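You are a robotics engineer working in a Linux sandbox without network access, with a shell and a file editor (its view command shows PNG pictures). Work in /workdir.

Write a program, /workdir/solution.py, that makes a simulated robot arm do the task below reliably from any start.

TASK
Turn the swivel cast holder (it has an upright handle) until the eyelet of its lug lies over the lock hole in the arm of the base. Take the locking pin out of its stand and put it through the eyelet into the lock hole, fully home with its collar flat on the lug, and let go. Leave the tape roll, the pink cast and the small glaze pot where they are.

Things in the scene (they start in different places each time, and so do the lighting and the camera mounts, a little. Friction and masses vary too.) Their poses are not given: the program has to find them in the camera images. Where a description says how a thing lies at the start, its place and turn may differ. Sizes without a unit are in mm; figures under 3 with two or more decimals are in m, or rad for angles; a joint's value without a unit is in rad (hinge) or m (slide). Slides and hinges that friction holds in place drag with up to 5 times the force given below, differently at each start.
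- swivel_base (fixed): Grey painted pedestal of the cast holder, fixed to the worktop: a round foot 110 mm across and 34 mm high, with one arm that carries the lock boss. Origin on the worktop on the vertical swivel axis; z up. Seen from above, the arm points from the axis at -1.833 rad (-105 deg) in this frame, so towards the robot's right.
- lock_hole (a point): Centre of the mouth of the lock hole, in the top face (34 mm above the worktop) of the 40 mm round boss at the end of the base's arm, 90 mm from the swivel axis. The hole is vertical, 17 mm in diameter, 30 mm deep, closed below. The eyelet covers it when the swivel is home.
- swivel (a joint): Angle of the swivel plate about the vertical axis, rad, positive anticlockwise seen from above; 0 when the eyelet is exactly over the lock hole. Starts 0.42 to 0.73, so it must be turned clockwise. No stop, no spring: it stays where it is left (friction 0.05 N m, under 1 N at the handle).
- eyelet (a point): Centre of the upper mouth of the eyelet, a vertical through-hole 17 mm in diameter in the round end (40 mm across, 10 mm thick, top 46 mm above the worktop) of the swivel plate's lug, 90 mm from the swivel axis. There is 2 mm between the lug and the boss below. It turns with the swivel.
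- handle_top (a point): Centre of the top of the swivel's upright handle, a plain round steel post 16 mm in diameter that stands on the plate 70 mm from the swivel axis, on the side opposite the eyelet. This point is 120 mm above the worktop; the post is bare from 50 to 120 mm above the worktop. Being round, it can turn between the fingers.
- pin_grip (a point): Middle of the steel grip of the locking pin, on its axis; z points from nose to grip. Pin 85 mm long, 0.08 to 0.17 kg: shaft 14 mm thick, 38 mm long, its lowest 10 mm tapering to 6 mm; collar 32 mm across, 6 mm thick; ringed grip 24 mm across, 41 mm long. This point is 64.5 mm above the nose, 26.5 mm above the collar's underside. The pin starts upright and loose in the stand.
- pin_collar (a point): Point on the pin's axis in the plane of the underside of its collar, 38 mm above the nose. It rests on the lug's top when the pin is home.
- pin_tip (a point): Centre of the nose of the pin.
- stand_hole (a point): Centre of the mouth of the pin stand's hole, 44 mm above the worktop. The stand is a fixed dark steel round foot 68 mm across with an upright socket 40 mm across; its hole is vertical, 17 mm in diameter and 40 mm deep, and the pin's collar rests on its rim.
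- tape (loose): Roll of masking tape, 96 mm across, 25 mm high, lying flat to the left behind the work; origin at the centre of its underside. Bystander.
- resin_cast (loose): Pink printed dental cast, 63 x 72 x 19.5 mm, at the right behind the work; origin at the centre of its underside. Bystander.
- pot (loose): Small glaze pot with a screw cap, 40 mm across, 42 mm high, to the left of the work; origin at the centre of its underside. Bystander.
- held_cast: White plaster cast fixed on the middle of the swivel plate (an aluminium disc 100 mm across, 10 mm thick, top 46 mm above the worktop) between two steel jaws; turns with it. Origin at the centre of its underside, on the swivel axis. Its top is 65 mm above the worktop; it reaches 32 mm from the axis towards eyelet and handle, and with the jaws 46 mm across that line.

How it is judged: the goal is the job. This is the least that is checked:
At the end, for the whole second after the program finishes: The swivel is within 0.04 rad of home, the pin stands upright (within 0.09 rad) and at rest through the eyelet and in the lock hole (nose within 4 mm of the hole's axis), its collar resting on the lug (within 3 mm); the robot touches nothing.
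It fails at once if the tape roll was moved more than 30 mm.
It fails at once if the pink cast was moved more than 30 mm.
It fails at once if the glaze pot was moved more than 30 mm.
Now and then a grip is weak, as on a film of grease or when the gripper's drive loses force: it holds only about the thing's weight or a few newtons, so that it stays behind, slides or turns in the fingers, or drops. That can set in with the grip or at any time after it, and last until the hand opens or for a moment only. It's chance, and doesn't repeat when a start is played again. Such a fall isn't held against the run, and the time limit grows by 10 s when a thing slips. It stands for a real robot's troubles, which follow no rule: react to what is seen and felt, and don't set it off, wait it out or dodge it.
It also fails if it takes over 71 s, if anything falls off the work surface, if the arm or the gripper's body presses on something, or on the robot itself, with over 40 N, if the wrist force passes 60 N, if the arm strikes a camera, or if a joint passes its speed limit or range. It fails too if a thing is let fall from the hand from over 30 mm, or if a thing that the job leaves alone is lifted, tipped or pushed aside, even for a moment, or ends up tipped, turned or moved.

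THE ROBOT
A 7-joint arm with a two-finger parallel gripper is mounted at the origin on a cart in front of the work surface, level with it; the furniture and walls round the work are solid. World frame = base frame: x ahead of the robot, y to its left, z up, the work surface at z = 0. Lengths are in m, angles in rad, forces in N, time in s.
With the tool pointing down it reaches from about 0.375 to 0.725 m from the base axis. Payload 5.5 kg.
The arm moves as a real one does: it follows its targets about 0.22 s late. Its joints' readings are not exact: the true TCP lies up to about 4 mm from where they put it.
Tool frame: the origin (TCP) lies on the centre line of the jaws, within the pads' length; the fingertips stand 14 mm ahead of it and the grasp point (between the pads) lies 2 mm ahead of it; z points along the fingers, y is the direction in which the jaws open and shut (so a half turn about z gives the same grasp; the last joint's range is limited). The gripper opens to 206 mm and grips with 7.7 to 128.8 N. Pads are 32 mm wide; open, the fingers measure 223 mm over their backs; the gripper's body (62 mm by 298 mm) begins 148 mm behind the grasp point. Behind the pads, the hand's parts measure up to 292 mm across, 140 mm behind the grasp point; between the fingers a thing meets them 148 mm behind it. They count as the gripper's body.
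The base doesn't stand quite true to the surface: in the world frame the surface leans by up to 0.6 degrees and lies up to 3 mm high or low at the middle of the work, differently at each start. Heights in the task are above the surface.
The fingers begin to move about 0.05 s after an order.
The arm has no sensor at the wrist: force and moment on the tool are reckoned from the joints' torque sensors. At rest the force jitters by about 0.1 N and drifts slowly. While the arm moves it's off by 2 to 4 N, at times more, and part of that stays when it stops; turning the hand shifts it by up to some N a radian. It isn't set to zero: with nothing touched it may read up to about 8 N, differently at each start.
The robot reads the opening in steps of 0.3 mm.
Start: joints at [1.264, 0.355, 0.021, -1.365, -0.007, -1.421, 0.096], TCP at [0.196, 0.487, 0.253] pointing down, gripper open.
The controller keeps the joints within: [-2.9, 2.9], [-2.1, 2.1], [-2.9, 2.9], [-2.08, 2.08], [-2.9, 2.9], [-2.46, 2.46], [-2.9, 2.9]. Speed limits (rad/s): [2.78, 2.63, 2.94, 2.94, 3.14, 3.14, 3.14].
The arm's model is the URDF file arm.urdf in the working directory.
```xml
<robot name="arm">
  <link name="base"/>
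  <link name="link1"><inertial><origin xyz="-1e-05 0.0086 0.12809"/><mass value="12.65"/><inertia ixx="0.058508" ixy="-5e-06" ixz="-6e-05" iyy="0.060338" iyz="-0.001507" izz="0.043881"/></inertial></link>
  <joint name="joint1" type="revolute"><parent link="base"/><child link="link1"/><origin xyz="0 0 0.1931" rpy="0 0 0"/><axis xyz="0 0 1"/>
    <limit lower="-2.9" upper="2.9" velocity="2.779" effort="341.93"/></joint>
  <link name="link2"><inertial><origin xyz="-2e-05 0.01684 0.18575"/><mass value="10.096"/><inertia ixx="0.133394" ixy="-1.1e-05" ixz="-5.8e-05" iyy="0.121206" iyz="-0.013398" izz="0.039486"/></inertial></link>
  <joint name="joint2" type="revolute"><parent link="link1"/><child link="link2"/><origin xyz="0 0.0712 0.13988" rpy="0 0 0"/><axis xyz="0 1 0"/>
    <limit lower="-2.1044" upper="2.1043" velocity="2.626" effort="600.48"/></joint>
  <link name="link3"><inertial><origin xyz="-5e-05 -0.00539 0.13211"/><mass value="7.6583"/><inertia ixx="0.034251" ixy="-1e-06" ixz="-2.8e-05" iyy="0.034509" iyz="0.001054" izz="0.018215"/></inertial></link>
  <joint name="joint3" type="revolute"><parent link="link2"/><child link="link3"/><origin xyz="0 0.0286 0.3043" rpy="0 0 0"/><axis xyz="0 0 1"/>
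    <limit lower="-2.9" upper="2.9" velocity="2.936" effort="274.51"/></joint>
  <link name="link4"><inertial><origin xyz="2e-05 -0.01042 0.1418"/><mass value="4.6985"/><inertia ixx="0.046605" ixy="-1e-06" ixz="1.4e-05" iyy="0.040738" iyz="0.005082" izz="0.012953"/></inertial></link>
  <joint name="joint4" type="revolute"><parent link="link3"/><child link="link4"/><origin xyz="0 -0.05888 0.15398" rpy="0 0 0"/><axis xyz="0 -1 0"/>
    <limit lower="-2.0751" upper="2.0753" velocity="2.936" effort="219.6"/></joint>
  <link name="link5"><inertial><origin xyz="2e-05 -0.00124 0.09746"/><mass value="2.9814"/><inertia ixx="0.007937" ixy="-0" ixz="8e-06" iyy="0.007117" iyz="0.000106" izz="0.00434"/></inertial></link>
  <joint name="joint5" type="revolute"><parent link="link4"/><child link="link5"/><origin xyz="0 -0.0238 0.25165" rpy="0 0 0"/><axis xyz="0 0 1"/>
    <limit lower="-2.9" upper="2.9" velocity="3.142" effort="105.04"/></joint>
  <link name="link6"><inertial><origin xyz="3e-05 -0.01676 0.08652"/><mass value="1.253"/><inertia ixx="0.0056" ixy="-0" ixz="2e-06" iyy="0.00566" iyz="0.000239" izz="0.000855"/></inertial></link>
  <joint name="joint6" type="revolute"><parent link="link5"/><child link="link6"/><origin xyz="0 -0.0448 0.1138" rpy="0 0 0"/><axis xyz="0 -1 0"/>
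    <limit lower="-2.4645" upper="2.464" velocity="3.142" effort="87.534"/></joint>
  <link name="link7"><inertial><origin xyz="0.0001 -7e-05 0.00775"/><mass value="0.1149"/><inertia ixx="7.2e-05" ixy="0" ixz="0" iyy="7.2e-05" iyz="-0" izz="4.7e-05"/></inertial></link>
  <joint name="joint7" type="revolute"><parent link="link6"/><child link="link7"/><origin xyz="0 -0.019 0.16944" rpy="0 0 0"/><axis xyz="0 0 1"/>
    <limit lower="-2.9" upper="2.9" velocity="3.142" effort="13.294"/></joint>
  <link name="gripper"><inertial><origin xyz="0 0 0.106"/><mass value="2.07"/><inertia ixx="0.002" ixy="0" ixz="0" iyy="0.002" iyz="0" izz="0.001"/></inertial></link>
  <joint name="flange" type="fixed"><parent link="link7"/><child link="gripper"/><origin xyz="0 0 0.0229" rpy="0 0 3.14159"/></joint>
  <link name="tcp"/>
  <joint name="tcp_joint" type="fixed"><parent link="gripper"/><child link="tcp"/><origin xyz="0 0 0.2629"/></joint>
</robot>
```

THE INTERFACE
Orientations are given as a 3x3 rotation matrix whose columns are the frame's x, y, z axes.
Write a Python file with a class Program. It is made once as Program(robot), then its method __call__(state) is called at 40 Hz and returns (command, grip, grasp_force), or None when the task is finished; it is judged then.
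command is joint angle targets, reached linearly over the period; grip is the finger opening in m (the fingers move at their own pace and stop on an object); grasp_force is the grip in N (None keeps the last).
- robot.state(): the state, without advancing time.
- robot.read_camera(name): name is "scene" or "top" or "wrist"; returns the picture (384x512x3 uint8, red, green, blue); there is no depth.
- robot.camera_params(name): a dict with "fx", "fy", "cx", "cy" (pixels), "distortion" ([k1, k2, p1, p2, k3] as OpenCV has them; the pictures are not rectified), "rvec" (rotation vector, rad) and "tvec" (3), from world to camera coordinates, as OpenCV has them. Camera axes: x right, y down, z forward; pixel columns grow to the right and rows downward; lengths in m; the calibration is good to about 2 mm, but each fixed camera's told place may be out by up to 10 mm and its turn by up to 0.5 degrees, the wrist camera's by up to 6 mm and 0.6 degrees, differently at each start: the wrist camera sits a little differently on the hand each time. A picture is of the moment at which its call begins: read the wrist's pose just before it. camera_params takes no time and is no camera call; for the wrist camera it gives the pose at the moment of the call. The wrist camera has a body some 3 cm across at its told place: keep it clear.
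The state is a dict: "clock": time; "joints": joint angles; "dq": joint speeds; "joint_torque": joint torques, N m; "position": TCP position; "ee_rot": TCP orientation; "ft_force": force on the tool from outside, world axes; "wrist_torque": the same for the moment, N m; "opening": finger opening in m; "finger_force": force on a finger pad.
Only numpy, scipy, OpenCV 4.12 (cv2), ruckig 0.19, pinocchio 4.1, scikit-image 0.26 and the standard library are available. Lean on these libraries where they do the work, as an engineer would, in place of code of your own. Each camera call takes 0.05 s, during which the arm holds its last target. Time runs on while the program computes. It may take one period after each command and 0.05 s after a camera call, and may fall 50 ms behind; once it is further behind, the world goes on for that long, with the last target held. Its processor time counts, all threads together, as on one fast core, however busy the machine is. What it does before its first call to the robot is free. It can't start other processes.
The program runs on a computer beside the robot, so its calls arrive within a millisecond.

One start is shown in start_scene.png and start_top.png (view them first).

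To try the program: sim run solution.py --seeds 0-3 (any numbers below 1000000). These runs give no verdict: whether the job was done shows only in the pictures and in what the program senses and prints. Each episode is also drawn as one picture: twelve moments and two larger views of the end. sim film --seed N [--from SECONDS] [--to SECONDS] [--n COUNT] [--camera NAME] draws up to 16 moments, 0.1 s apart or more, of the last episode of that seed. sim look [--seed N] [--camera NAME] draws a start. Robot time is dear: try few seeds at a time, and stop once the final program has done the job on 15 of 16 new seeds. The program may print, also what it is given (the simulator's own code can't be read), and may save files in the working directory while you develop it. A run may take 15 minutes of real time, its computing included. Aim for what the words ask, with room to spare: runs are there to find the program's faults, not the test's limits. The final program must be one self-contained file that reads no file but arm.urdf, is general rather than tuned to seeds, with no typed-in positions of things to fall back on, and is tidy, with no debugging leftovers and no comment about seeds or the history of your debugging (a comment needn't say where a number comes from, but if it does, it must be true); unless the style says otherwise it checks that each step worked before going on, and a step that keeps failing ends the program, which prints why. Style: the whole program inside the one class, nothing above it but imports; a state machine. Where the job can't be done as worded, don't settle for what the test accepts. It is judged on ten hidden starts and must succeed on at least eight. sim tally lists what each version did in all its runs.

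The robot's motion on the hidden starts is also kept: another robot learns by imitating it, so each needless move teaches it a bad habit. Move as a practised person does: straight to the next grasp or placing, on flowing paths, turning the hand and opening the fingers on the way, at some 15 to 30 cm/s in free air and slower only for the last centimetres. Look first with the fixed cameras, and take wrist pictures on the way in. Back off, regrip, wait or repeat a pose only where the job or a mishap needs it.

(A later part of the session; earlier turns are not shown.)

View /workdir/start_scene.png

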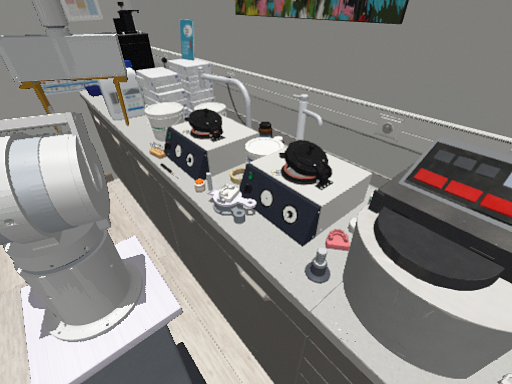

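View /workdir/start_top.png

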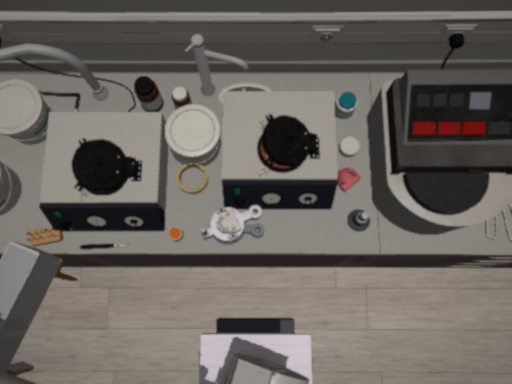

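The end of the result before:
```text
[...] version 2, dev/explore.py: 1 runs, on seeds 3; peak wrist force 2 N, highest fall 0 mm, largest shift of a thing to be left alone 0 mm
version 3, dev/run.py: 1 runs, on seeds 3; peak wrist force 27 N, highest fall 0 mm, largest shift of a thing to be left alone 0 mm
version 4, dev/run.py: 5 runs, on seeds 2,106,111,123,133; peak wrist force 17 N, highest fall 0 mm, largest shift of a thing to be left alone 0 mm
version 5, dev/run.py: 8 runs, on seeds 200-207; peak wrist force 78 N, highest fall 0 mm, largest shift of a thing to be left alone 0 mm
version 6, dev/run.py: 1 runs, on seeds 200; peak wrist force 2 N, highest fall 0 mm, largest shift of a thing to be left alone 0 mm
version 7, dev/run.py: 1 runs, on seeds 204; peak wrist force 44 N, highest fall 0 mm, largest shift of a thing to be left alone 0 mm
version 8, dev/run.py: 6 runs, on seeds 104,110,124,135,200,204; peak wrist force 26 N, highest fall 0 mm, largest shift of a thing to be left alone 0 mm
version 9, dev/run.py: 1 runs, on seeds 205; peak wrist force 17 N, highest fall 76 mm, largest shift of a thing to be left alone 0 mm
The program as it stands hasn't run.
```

```bash
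cd /workdir && sed -n 255,460p solution.py
```

```bash
cd /workdir && sed -n 460,656p solution.py; cat dev/meas.py
```

View /workdir/start_scene.png

View /workdir/start_top.png

```text
    def find_pin(self):
        """Look down on the work after a mishap, and take the job up from where things are."""
        self.held, self.opening, self.pin_lost = None, 0.06, True
        self.halt()
        yield from self.wait(0.15)
        self.move(np.r_[self.goal[:2], 0.2, self.goal[3:]], speed=0.2)
        yield from self.until(0.3)
        if self.goal[4] > 0.5:
            self.move(np.r_[self.goal[:4], 0.0], speed=0.13)
            yield from self.until(0.3)
        between = (self.lock_point() + self.stand_point()) / 2
        self.move(np.r_[between[0] - 0.02, between[1] + 0.03, 0.23, -0.3, 0.0])
        yield from self.arrive()
        self.loosen(self.swivel, [0.002, 0.002, 0.001, 0, 0.08])
        if self.find_swivel(self.picture("wrist")) and abs(self.swivel_angle()) > 0.04:
            return self.retry("reach_handle", "the swivel has been knocked from home")
        for _ in range(4):
            view = self.picture("wrist")
            if self.see_standing(view, self.lock_point()):
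                return self.finish()
            if self.see_standing(view, self.stand_point()):
                return "reach_pin"
            if self.find_fallen(view, self.grid(np.r_[between[:2], self.swivel.mean[2]], (0.14, 0.3), 0.0015)):
                return "grasp_fallen_pin"
            yield from self.wait(0.5)
        return self.give_up(f"{self.trouble}, and it is nowhere to be seen")

    def grasp_fallen_pin(self):
        self.move(self.fallen_pose(0.17), speed=0.24)
        yield from self.arrive()
        self.loosen(self.fallen, [0.008, 0.008, 0, 0, 0])
        if not (yield from self.keep_looking(self.see_fallen)):
            return self.retry("find_pin", "the fallen pin has rolled away")
        # The hand ends up lower than the machines near it, so it feels its way down.
        self.opening = 0.046
        for above, speed in ((0.1, 0.15), (0.03, 0.03), (0.0, 0.025)):
            self.move(self.fallen_pose(above), speed)
            if (yield from self.feel(0.05, lambda: 8.0)):
                break
            self.see_fallen(self.picture("wrist"))
        else:
            yield from self.arrive()
        if self.now["position"][2] > self.fallen_pose(0.004)[2]:
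            yield from self.let_go()
            yield from self.arrive()
            return self.give_up("the pin has fallen where the hand has no room to grasp it")
        if not (yield from self.grasp(0.024, self.PIN_SQUEEZE)):
            return self.retry("find_pin", "the fallen pin is not between the fingers")
        self.take_hold(self.fallen_parts(self.fallen.mean)[0][0], 0.04)
        return "raise_fallen_pin"

    def raise_fallen_pin(self):
        """Lift the pin clear, then tip the hand over above the lock until the pin hangs nose down."""
        def slipping():
            return self.grip_weak() or not self.holding()

        self.move(np.r_[self.goal[:2], 0.2, self.goal[3:]], speed=0.2)
        yield from self.until(0.3, slipping)
        if slipping() and self.now["position"][2] < 0.03:
            return self.retry("find_pin", "the fallen pin slips as it is lifted")
        self.move(np.r_[self.lock_point()[:2], 0.22, self.lock_yaw(), 0.0], speed=0.24)
        yield from self.until(0.3)
        self.move(self.hole_pose(self.lock_point(), self.lock_yaw(), self.SHAFT + 0.05), speed=0.13)
        yield from self.arrive()
        if not self.holding():
            return self.retry("find_pin", "the pin has dropped")
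        self.loosen(self.held, [0.002, 0, 0.001, 0.05])
        self.loosen(self.swivel, [0.003, 0.003, 0.003, 0.005, 0.005])
        yield from self.keep_looking(self.see_swivel)
        return "carry_pin"

    # ---------------------------------------------------------------- actions shared by the states

    def descend(self, pose_at, find, see):
        """Curve down to pose_at(0), passing the top of the thing only once the wrist camera has found it."""
        yield from self.until(0.3)
        self.move(pose_at(0.045), speed=0.12)
        yield from self.until(0.45)
        if not (yield from self.keep_looking(find)):
            return False
        self.move(pose_at(0.045), speed=0.1)
        self.move(pose_at(0.0), speed=0.1)
        yield from self.until(0.4)
        see(self.picture("wrist"))
        self.move(pose_at(0.0), speed=0.05)
        return True

    def grasp(self, width, force):
        """Close on a thing of this width as the hand arrives; true if it is then between the fingers."""
        self.opening = width + 0.022
        yield from self.arrive(0.003)
        self.opening, self.squeeze = 0.0, force
        for _ in range(20):
            yield
            if self.now["finger_force"] > 0.7 * force and self.now["opening"] < width + 0.003:
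                break
        self.halt()
        return abs(self.now["opening"] - width) < 0.003

    def take_hold(self, pin_frame, tilt_doubt=0.01):
        """Start to track the pin in the fingers, given where it stood."""
        local = self.hand().actInv(pin_frame)
        middle, axis = local.act(np.array([0, 0, self.GRIP_MIDDLE])), local.rotation[:, 2]
        tilt = np.arctan2(axis[0], -axis[2])
        self.held = self.belief([middle[0], 0, middle[2], tilt], [0.001, 0.0005, 0.001, tilt_doubt])
        self.see_held(self.picture("wrist"), self.held)

    def holding(self):
        return abs(self.now["opening"] - 0.024) < 0.004

    def grip_weak(self):
        return self.now["finger_force"] < 0.6 * self.PIN_SQUEEZE

    def let_go(self):
        self.held, self.opening = None, self.now["opening"] + 0.035
        yield from self.wait(0.1)
        self.move(self.goal + [0, 0, 0.055, 0, 0])
        yield from self.until(0.3)

    def feel(self, seconds_left, limit, stop=lambda: False):
        """Go on downwards; if the hand is pushed up by over limit() newtons, stop there and return true."""
        def touching():
            return self.lift_forces[-1] - np.median(self.lift_forces) > limit()

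        yield from self.until(seconds_left, lambda: touching() or stop())
        if not touching():
            return False
        # The arm runs on towards its earlier targets, so aim a little above for a moment.
        rebound = (self.now["position"][2] - self.commanded()[2]) / 2
        self.halt()
        self.goal[2] += rebound
        yield from self.wait(0.1)
        self.goal[2] -= rebound
        return True

    def seat(self, mouth, yaw):
        """Lower the held pin into a hole until it is felt to stop.

        Returns the height of its collar above the mouth, or None if it has left the fingers.
        """
        def limit():
            return 3.0 if self.collar()[2] - mouth[2] < 0.006 else 8.0

        for above, speed, seconds_left in ((0.002, 0.045, 0.1), (-0.008, 0.008, 0.0)):
            self.move(self.hole_pose(mouth, yaw, above), speed)
            if (yield from self.feel(seconds_left, limit, lambda: not self.holding())):
                break
        self.halt()
        if self.holding():
            self.see_slip(self.picture("wrist"))
            return self.collar()[2] - mouth[2]

    # ---------------------------------------------------------------- poses

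    @staticmethod
    def heading(angle):
        return np.array([np.cos(angle), np.sin(angle), 0.0])

    @staticmethod
    def frame(position, yaw=0.0):
        return pin.SE3(pin.rpy.rpyToMatrix(0.0, 0.0, float(yaw)), np.array(position, float))

    @staticmethod
    def attitude(yaw, pitch):
        return pin.rpy.rpyToMatrix(np.pi, float(pitch), float(yaw))

    def hand(self):
        return pin.SE3(self.now["ee_rot"], self.now["position"])

    def swivel_angle(self):
        return self.swivel.mean[4] - self.swivel.mean[3]

    def handle_pose(self, above=0.0, lug=None):
        lug = self.swivel.mean[4] if lug is None else lug
        place = self.swivel.mean[:3] - self.HANDLE_RADIUS * self.heading(lug)
        return np.r_[place + [0, 0, self.HANDLE_GRASP + above], lug + self.HANDLE_YAW, 0.0]

    def stand_pose(self, above=0.0):
        collar = self.stand_parts(self.stand.mean)[1][0].translation
        return np.r_[collar + [0, 0, self.GRIP_MIDDLE + above], self.STAND_YAW, -self.LEAN]

    def collar(self):
        return self.held_parts(self.held.mean, self.hand())[0][0].translation

    def stand_point(self):
        return self.stand.mean[:3] + [0, 0, self.STAND_TOP]

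    def fallen_pose(self, above=0.0):
        """Across the grip of the lying pin, leaning away from its nose, the fingertips just off the worktop."""
        middle, nose, pitch = self.fallen.mean[:3], self.fallen.mean[3], -0.26
        bearing = np.arctan2(middle[1], middle[0])
        yaw = bearing + np.clip((nose - bearing + np.pi) % (2 * np.pi) - np.pi, -2.7, 2.7)
        return np.r_[middle + [0, 0, above] - self.attitude(yaw, pitch) @ [0.002, 0, 0.009], yaw, pitch]

    def lock_yaw(self):
        """A pin picked up lying is inserted with the hand on its side, out over the front edge of the worktop."""
        x, y, _ = self.lock_point()
        return self.LOCK_YAW if self.held.mean[3] > -0.8 else 0.55 * np.arctan2(y, x) - 2.2

    def lock_point(self):
        """Where the collar rests when the pin is home."""
        direction = self.heading(self.swivel.mean[3:].mean())
        return self.swivel.mean[:3] + self.LOCK_RADIUS * direction + [0, 0, self.LUG_TOP]

    def hole_pose(self, mouth, yaw, above):
        """The hand pose that holds the pin upright with its collar this far above the mouth of a hole."""
```

```text
        """The hand pose that holds the pin upright with its collar this far above the mouth of a hole."""
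        pitch = -self.held.mean[3]
        offset = self.attitude(yaw, pitch) @ self.held.mean[:3]
        return np.r_[mouth + [0, 0, self.GRIP_MIDDLE + above] - offset, yaw, pitch]

    # ---------------------------------------------------------------- motion

    def stroke(self, path, length, speed):
        """Add a stroke: path(0..1) is the change of pose. Strokes overlap, which rounds the corners."""
        length = max(length, 1e-5)
        limits, timing = ruckig.InputParameter(1), ruckig.Trajectory(1)
        limits.target_position = [length]
        limits.max_velocity, limits.max_acceleration, limits.max_jerk = [speed], [0.9], [6.0]
        ruckig.Ruckig(1).calculate(limits, timing)
        self.strokes.append(SimpleNamespace(path=path, length=length, timing=timing, time=0.0, end=path(1.0)))
        self.goal = self.goal + path(1.0)

    def move(self, pose, speed=0.28):
        change = pose - self.goal
        self.stroke(lambda s: s * change, max(np.linalg.norm(change[:3]), 0.19 * np.abs(change[3:]).max()), speed)

    def commanded(self):
        return self.goal - sum(s.end - s.path(s.timing.at_time(s.time)[0][0] / s.length) for s in self.strokes)

    def halt(self, sideways=False):
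        """Drop what is left of all strokes and stay at the height (and place) that the hand has reached."""
        self.goal = self.commanded()
        axes = slice(0 if sideways else 2, 3)
        self.goal[axes] = self.now["position"][axes]
        self.strokes = []

    def follow_strokes(self):
        for stroke in self.strokes:
            stroke.time += self.PERIOD
        self.strokes = [s for s in self.strokes if s.time < s.timing.duration]
        pose = self.commanded()
        rotation = self.attitude(*pose[3:])
        for _ in range(3):
            jacobian = pin.computeFrameJacobian(self.model, self.data, self.joints, self.tcp, pin.LOCAL_WORLD_ALIGNED)
            pin.framesForwardKinematics(self.model, self.data, self.joints)
            reached = self.data.oMf[self.tcp]
            error = np.r_[pose[:3] - reached.translation, pin.log3(rotation @ reached.rotation.T)]
            self.joints = self.joints + np.linalg.pinv(jacobian, 1e-3) @ error

    def wait(self, seconds, stop=lambda: False):
        for _ in range(round(seconds / self.PERIOD)):
            if stop():
                break
            yield

    def time_left(self):
        return max((s.timing.duration - s.time for s in self.strokes), default=0.0)

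    def until(self, seconds_left, stop=lambda: False):
        """Wait until the strokes have this long left to run."""
        while self.time_left() > seconds_left and not stop():
            yield

    def arrive(self, tolerance=0.002):
        yield from self.until(0.0)
        for _ in range(20):
            if np.linalg.norm(self.now["position"] - self.goal[:3]) < tolerance:
                break
            yield

    # ---------------------------------------------------------------- cameras

    def picture(self, name):
        self.now = self.robot.state()
        params = self.robot.camera_params(name)
        image = self.robot.read_camera(name)
        told = pin.SE3(cv2.Rodrigues(params["rvec"])[0], np.array(params["tvec"])).inverse()
        view = SimpleNamespace(
            image=image, told=told, camera=told, hand=None,
            matrix=np.array([[params["fx"], 0, params["cx"]], [0, params["fy"], params["cy"]], [0, 0, 1]]),
            distortion=np.array(params["distortion"]))
        if name == "wrist":
            view.camera, view.hand, view.opening = told * self.nudge(self.mount.mean), self.hand(), self.now["opening"]
        return view

    def keep_looking(self, see):
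        for _ in range(6):
            if see(self.picture("wrist")):
                return True
            yield from self.wait(0.1)
        return False

    @staticmethod
    def nudge(change):
        return pin.SE3(pin.exp3(change[3:]), change[:3].copy())

    @staticmethod
    def apply(frame, points):
        return points @ frame.rotation.T + frame.translation

    def project(self, view, points):
        local = self.apply(view.camera.inverse(), points)
        return cv2.projectPoints(local, np.zeros(3), np.zeros(3), view.matrix, view.distortion)[0][:, 0]

    # ---------------------------------------------------------------- rough search

    @staticmethod
    def grid(centre, half_size, step):
        """A level search grid; its cells count x down and y across."""
        half = np.round(np.array(half_size) / step).astype(int)
        return SimpleNamespace(corner=np.r_[centre[:2] - half * step, centre[2]], step=step, shape=tuple(2 * half + 1))

    def flatten(self, view, grid, height):
        """The picture's log brightness on the grid, as if everything lay at this height."""
        world = view.camera.inverse()
        plane = np.c_[world.rotation[:, 1] * grid.step, world.rotation[:, 0] * grid.step,
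                      world.act(grid.corner + [0, 0, height])]
        maps = cv2.initUndistortRectifyMap(view.matrix, view.distortion, np.linalg.inv(plane), np.eye(3),
                                           grid.shape[::-1], cv2.CV_32FC1)
        return np.log(cv2.remap(view.image.astype(np.float32), *maps, cv2.INTER_LINEAR,
                                borderMode=cv2.BORDER_REPLICATE) + 12)

    def slope_field(self, view, grid, height, sign=0):
        """The picture's edges on the grid as complex numbers of size up to 1.

        With a sign they point up (1) or down (-1) the brightness; without, their angle is doubled,
        so that it does not matter which side of the edge is the brighter.
        """
        flat = self.flatten(view, grid, height)
        slope = (cv2.Sobel(flat, -1, 0, 1) + 1j * cv2.Sobel(flat, -1, 1, 0)) / 8
        mean = np.full(3, 1 / 3, np.float32)
        energy = (slope.real ** 2 + slope.imag ** 2) @ mean + 0.015 ** 2
        return sign * (slope @ mean) / np.sqrt(energy) if sign else (slope ** 2 @ mean) / energy

    @staticmethod
    def match(field, kernel):
        return sum(cv2.filter2D(part(field).copy(), -1, part(kernel), borderType=cv2.BORDER_CONSTANT)
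                   for part in (np.real, np.imag))

    def ring_score(self, view, grid, height, radius, sign=0):
        """How well, up to 1, a level circle fits at each cell; sign 1 asks for a dark inside, -1 a bright one."""
        span = np.arange(-int(radius / grid.step) - 2, int(radius / grid.step) + 3)
        offset = span[:, None] + 1j * span
        ring = np.exp(-0.5 * ((abs(offset) - radius / grid.step) / 0.6) ** 2)
        kernel = ring / ring.sum() * np.exp(1j * np.angle(offset) * (1 if sign else 2))
        return self.match(self.slope_field(view, grid, height, sign), kernel)

    def search_swivel(self, view, grid, arm_range, turn_range):
        """The swivel's parameters that fit the picture best, or None if nothing fits well."""
        def ring(*args):
            return self.ring_score(view, grid, *args)

        disc, handle = ring(0.046, 0.05), ring(0.120, 0.0075)
        lug, boss = (ring(height, 0.02) + ring(height, 0.0085, 1) / 2 for height in (0.046, 0.034))
        pitch = 0.03
        arms = np.arange(*arm_range, pitch)
        turns = np.arange(*turn_range, pitch)
        lugs = arms[0] + turns[0] + pitch * np.arange(len(arms) + len(turns))

        def from_axis(score, radius, angle):
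            x, y, _ = -radius / grid.step * self.heading(angle)
            return cv2.warpAffine(score, np.array([[1, 0, y], [0, 1, x]]), score.shape[::-1])

        plate = np.array([from_axis(lug, self.LOCK_RADIUS, a) + from_axis(handle, -self.HANDLE_RADIUS, a)
                          for a in lugs])
        total = np.array([2 * disc + from_axis(boss, self.LOCK_RADIUS, a) + plate[i:i + len(turns)].max(0)
                          for i, a in enumerate(arms)])
        i, row, column = np.unravel_index(total.argmax(), total.shape)
        turn = turns[plate[i:i + len(turns), row, column].argmax()]
        if total.max() > 1.8:
            return np.r_[grid.corner + [row * grid.step, column * grid.step, 0], arms[i], arms[i] + turn]

    def search_stand(self, view, grid):
        foot, collar, top = (self.ring_score(view, grid, *ring) for ring in (
            (0.005, 0.034, 1), (0.05, 0.016, -1), (0.091, 0.012, -1)))
        total = 2 * foot + collar / 2 + cv2.dilate(top, np.ones((3, 3)))
        row, column = np.unravel_index(total.argmax(), total.shape)
        if total.max() > 1.8:
            return np.r_[grid.corner + [row * grid.step, column * grid.step, 0], 0.0, 0.0]

    def search_fallen(self, view, grid):
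        """Likely poses of a lying pin, from the stripes that the rings on its grip make."""
        height, rise, spacing = 0.014, 0.1, 0.008 / grid.step
        flat = self.flatten(view, grid, height + 0.009).mean(-1)
        detail = flat - cv2.GaussianBlur(flat, (0, 0), spacing / 3)
        detail /= np.sqrt(cv2.GaussianBlur(detail ** 2, (0, 0), spacing / 2) + 0.03 ** 2)
        cells = np.insert(np.indices(grid.shape).reshape(2, -1).T * grid.step, 2, height, axis=1) + grid.corner
        detail[self.hidden(view, cells, ()).reshape(grid.shape)] = 0
        axes = np.arange(0, np.pi, np.pi / 16)
        scores = np.array([np.hypot(*(
            cv2.filter2D(detail, -1, cv2.getGaborKernel((41, 41), 1.4 * spacing, np.pi / 2 - axis, spacing, 1.8, phase),
                         borderType=cv2.BORDER_CONSTANT) for phase in (0, np.pi / 2))) for axis in axes])
        self.dbg=(detail,scores.max(0))
        best, guesses = scores.max(0), []
        for _ in range(3):
            row, column = np.unravel_index(best.argmax(), best.shape)
            place, axis = grid.corner + [row * grid.step, column * grid.step, height], axes[scores[:, row, column].argmax()]
            guesses += [np.r_[place, nose, rise] for nose in (axis, axis - np.pi)]
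            cv2.circle(best, (int(column), int(row)), int(3 * spacing), 0, -1)
        return guesses

    # ---------------------------------------------------------------- fine measurement
import sys,pickle,cv2,numpy as np,pinocchio as pin
sys.path.insert(0,'dev'); from off import *
def load(k):
    L=pickle.load(open('dev/logs/%03d.pkl'%k,'rb')); f=Fake(L['pics'][0]); p=Program(f)
    p.mount.mean=[x[3] for x in L['fits'] if x[0]=='mount'][-1]
    def view(i): f.p=L['pics'][i]; return p.picture(f.p[0])
    return L,p,view
def ray(v,uv):
    x=cv2.undistortPoints(np.array(uv,float).reshape(1,1,2),v.matrix,v.distortion).ravel(); d=v.camera.rotation@np.r_[x,1]; return v.camera.translation.copy(),d/np.linalg.norm(d)
def tri(*R):
    A=sum(np.eye(3)-np.outer(d,d) for c,d in R); return np.linalg.solve(A,sum((np.eye(3)-np.outer(d,d))@c for c,d in R))
if __name__=='__main__':
    L,p,view=load(3)
    print('black corner',1000*tri(ray(view(8),(198,109)),ray(view(9),(176,154)),ray(view(10),(103,177)),ray(view(11),(126,158))))
    print('lid corner',1000*tri(ray(view(8),(214,46)),ray(view(9),(196,87)),ray(view(10),(101,66)),ray(view(11),(134,66))))
    for z in (.19,.2,.21,.22,.23):
        print(z,[ (lambda c,d:(1000*(c+d*(z-c[2])/d[2]))[:2].round())(*ray(view(i),uv)) for i,uv in ((8,(250,136)),(9,(240,176)),(10,(195,220)),(11,(205,198)),(10,(400,168)),(10,(100,202)))])
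    zs=np.arange(-.012,.062,.001); rows=[]
    for k in range(6):
        L,p,view=load(k); v=view([f[1] for f in L['fits'] if f[0]=='held'][2])
        g=cv2.cvtColor(v.image,cv2.COLOR_RGB2GRAY).astype(np.float32)
        # rectify to the plane y=0 of the tool at radius 12 and to the pin's top plane
        X=np.arange(-.016,.034,.0001); Y=np.arange(-.016,.016,.0001); A,B=np.meshgrid(X[::-1],Y,indexing='ij')
        uv=p.project(v,p.apply(v.hand,np.c_[A.ravel(),B.ravel(),0*A.ravel()+.028-.047])).reshape(*A.shape,2).astype(np.float32)
        im=cv2.remap(v.image[...,::-1].copy(),uv,None,cv2.INTER_CUBIC)
        for x in range(-15,34,5): cv2.line(im,(150,339-x*10),(170,339-x*10),(0,255,0),1)
        cv2.circle(im,(160,339),107,(0,0,255),1); rows.append(im)
        uv=p.project(v,p.apply(v.hand,np.c_[zs*0+.0116,zs*0-.003,.028-zs])).astype(np.float32)
        pr=cv2.remap(g,uv[None],None,cv2.INTER_CUBIC)[0]
        print(k,[round(zs[i]*1000) for i in range(1,len(zs)-1) if pr[i]<pr[i-1] and pr[i]<=pr[i+1] and pr[i]<pr[max(i-3,0):i+4].max()-8])
    cv2.imwrite('dev/W.png',np.hstack(rows))
```

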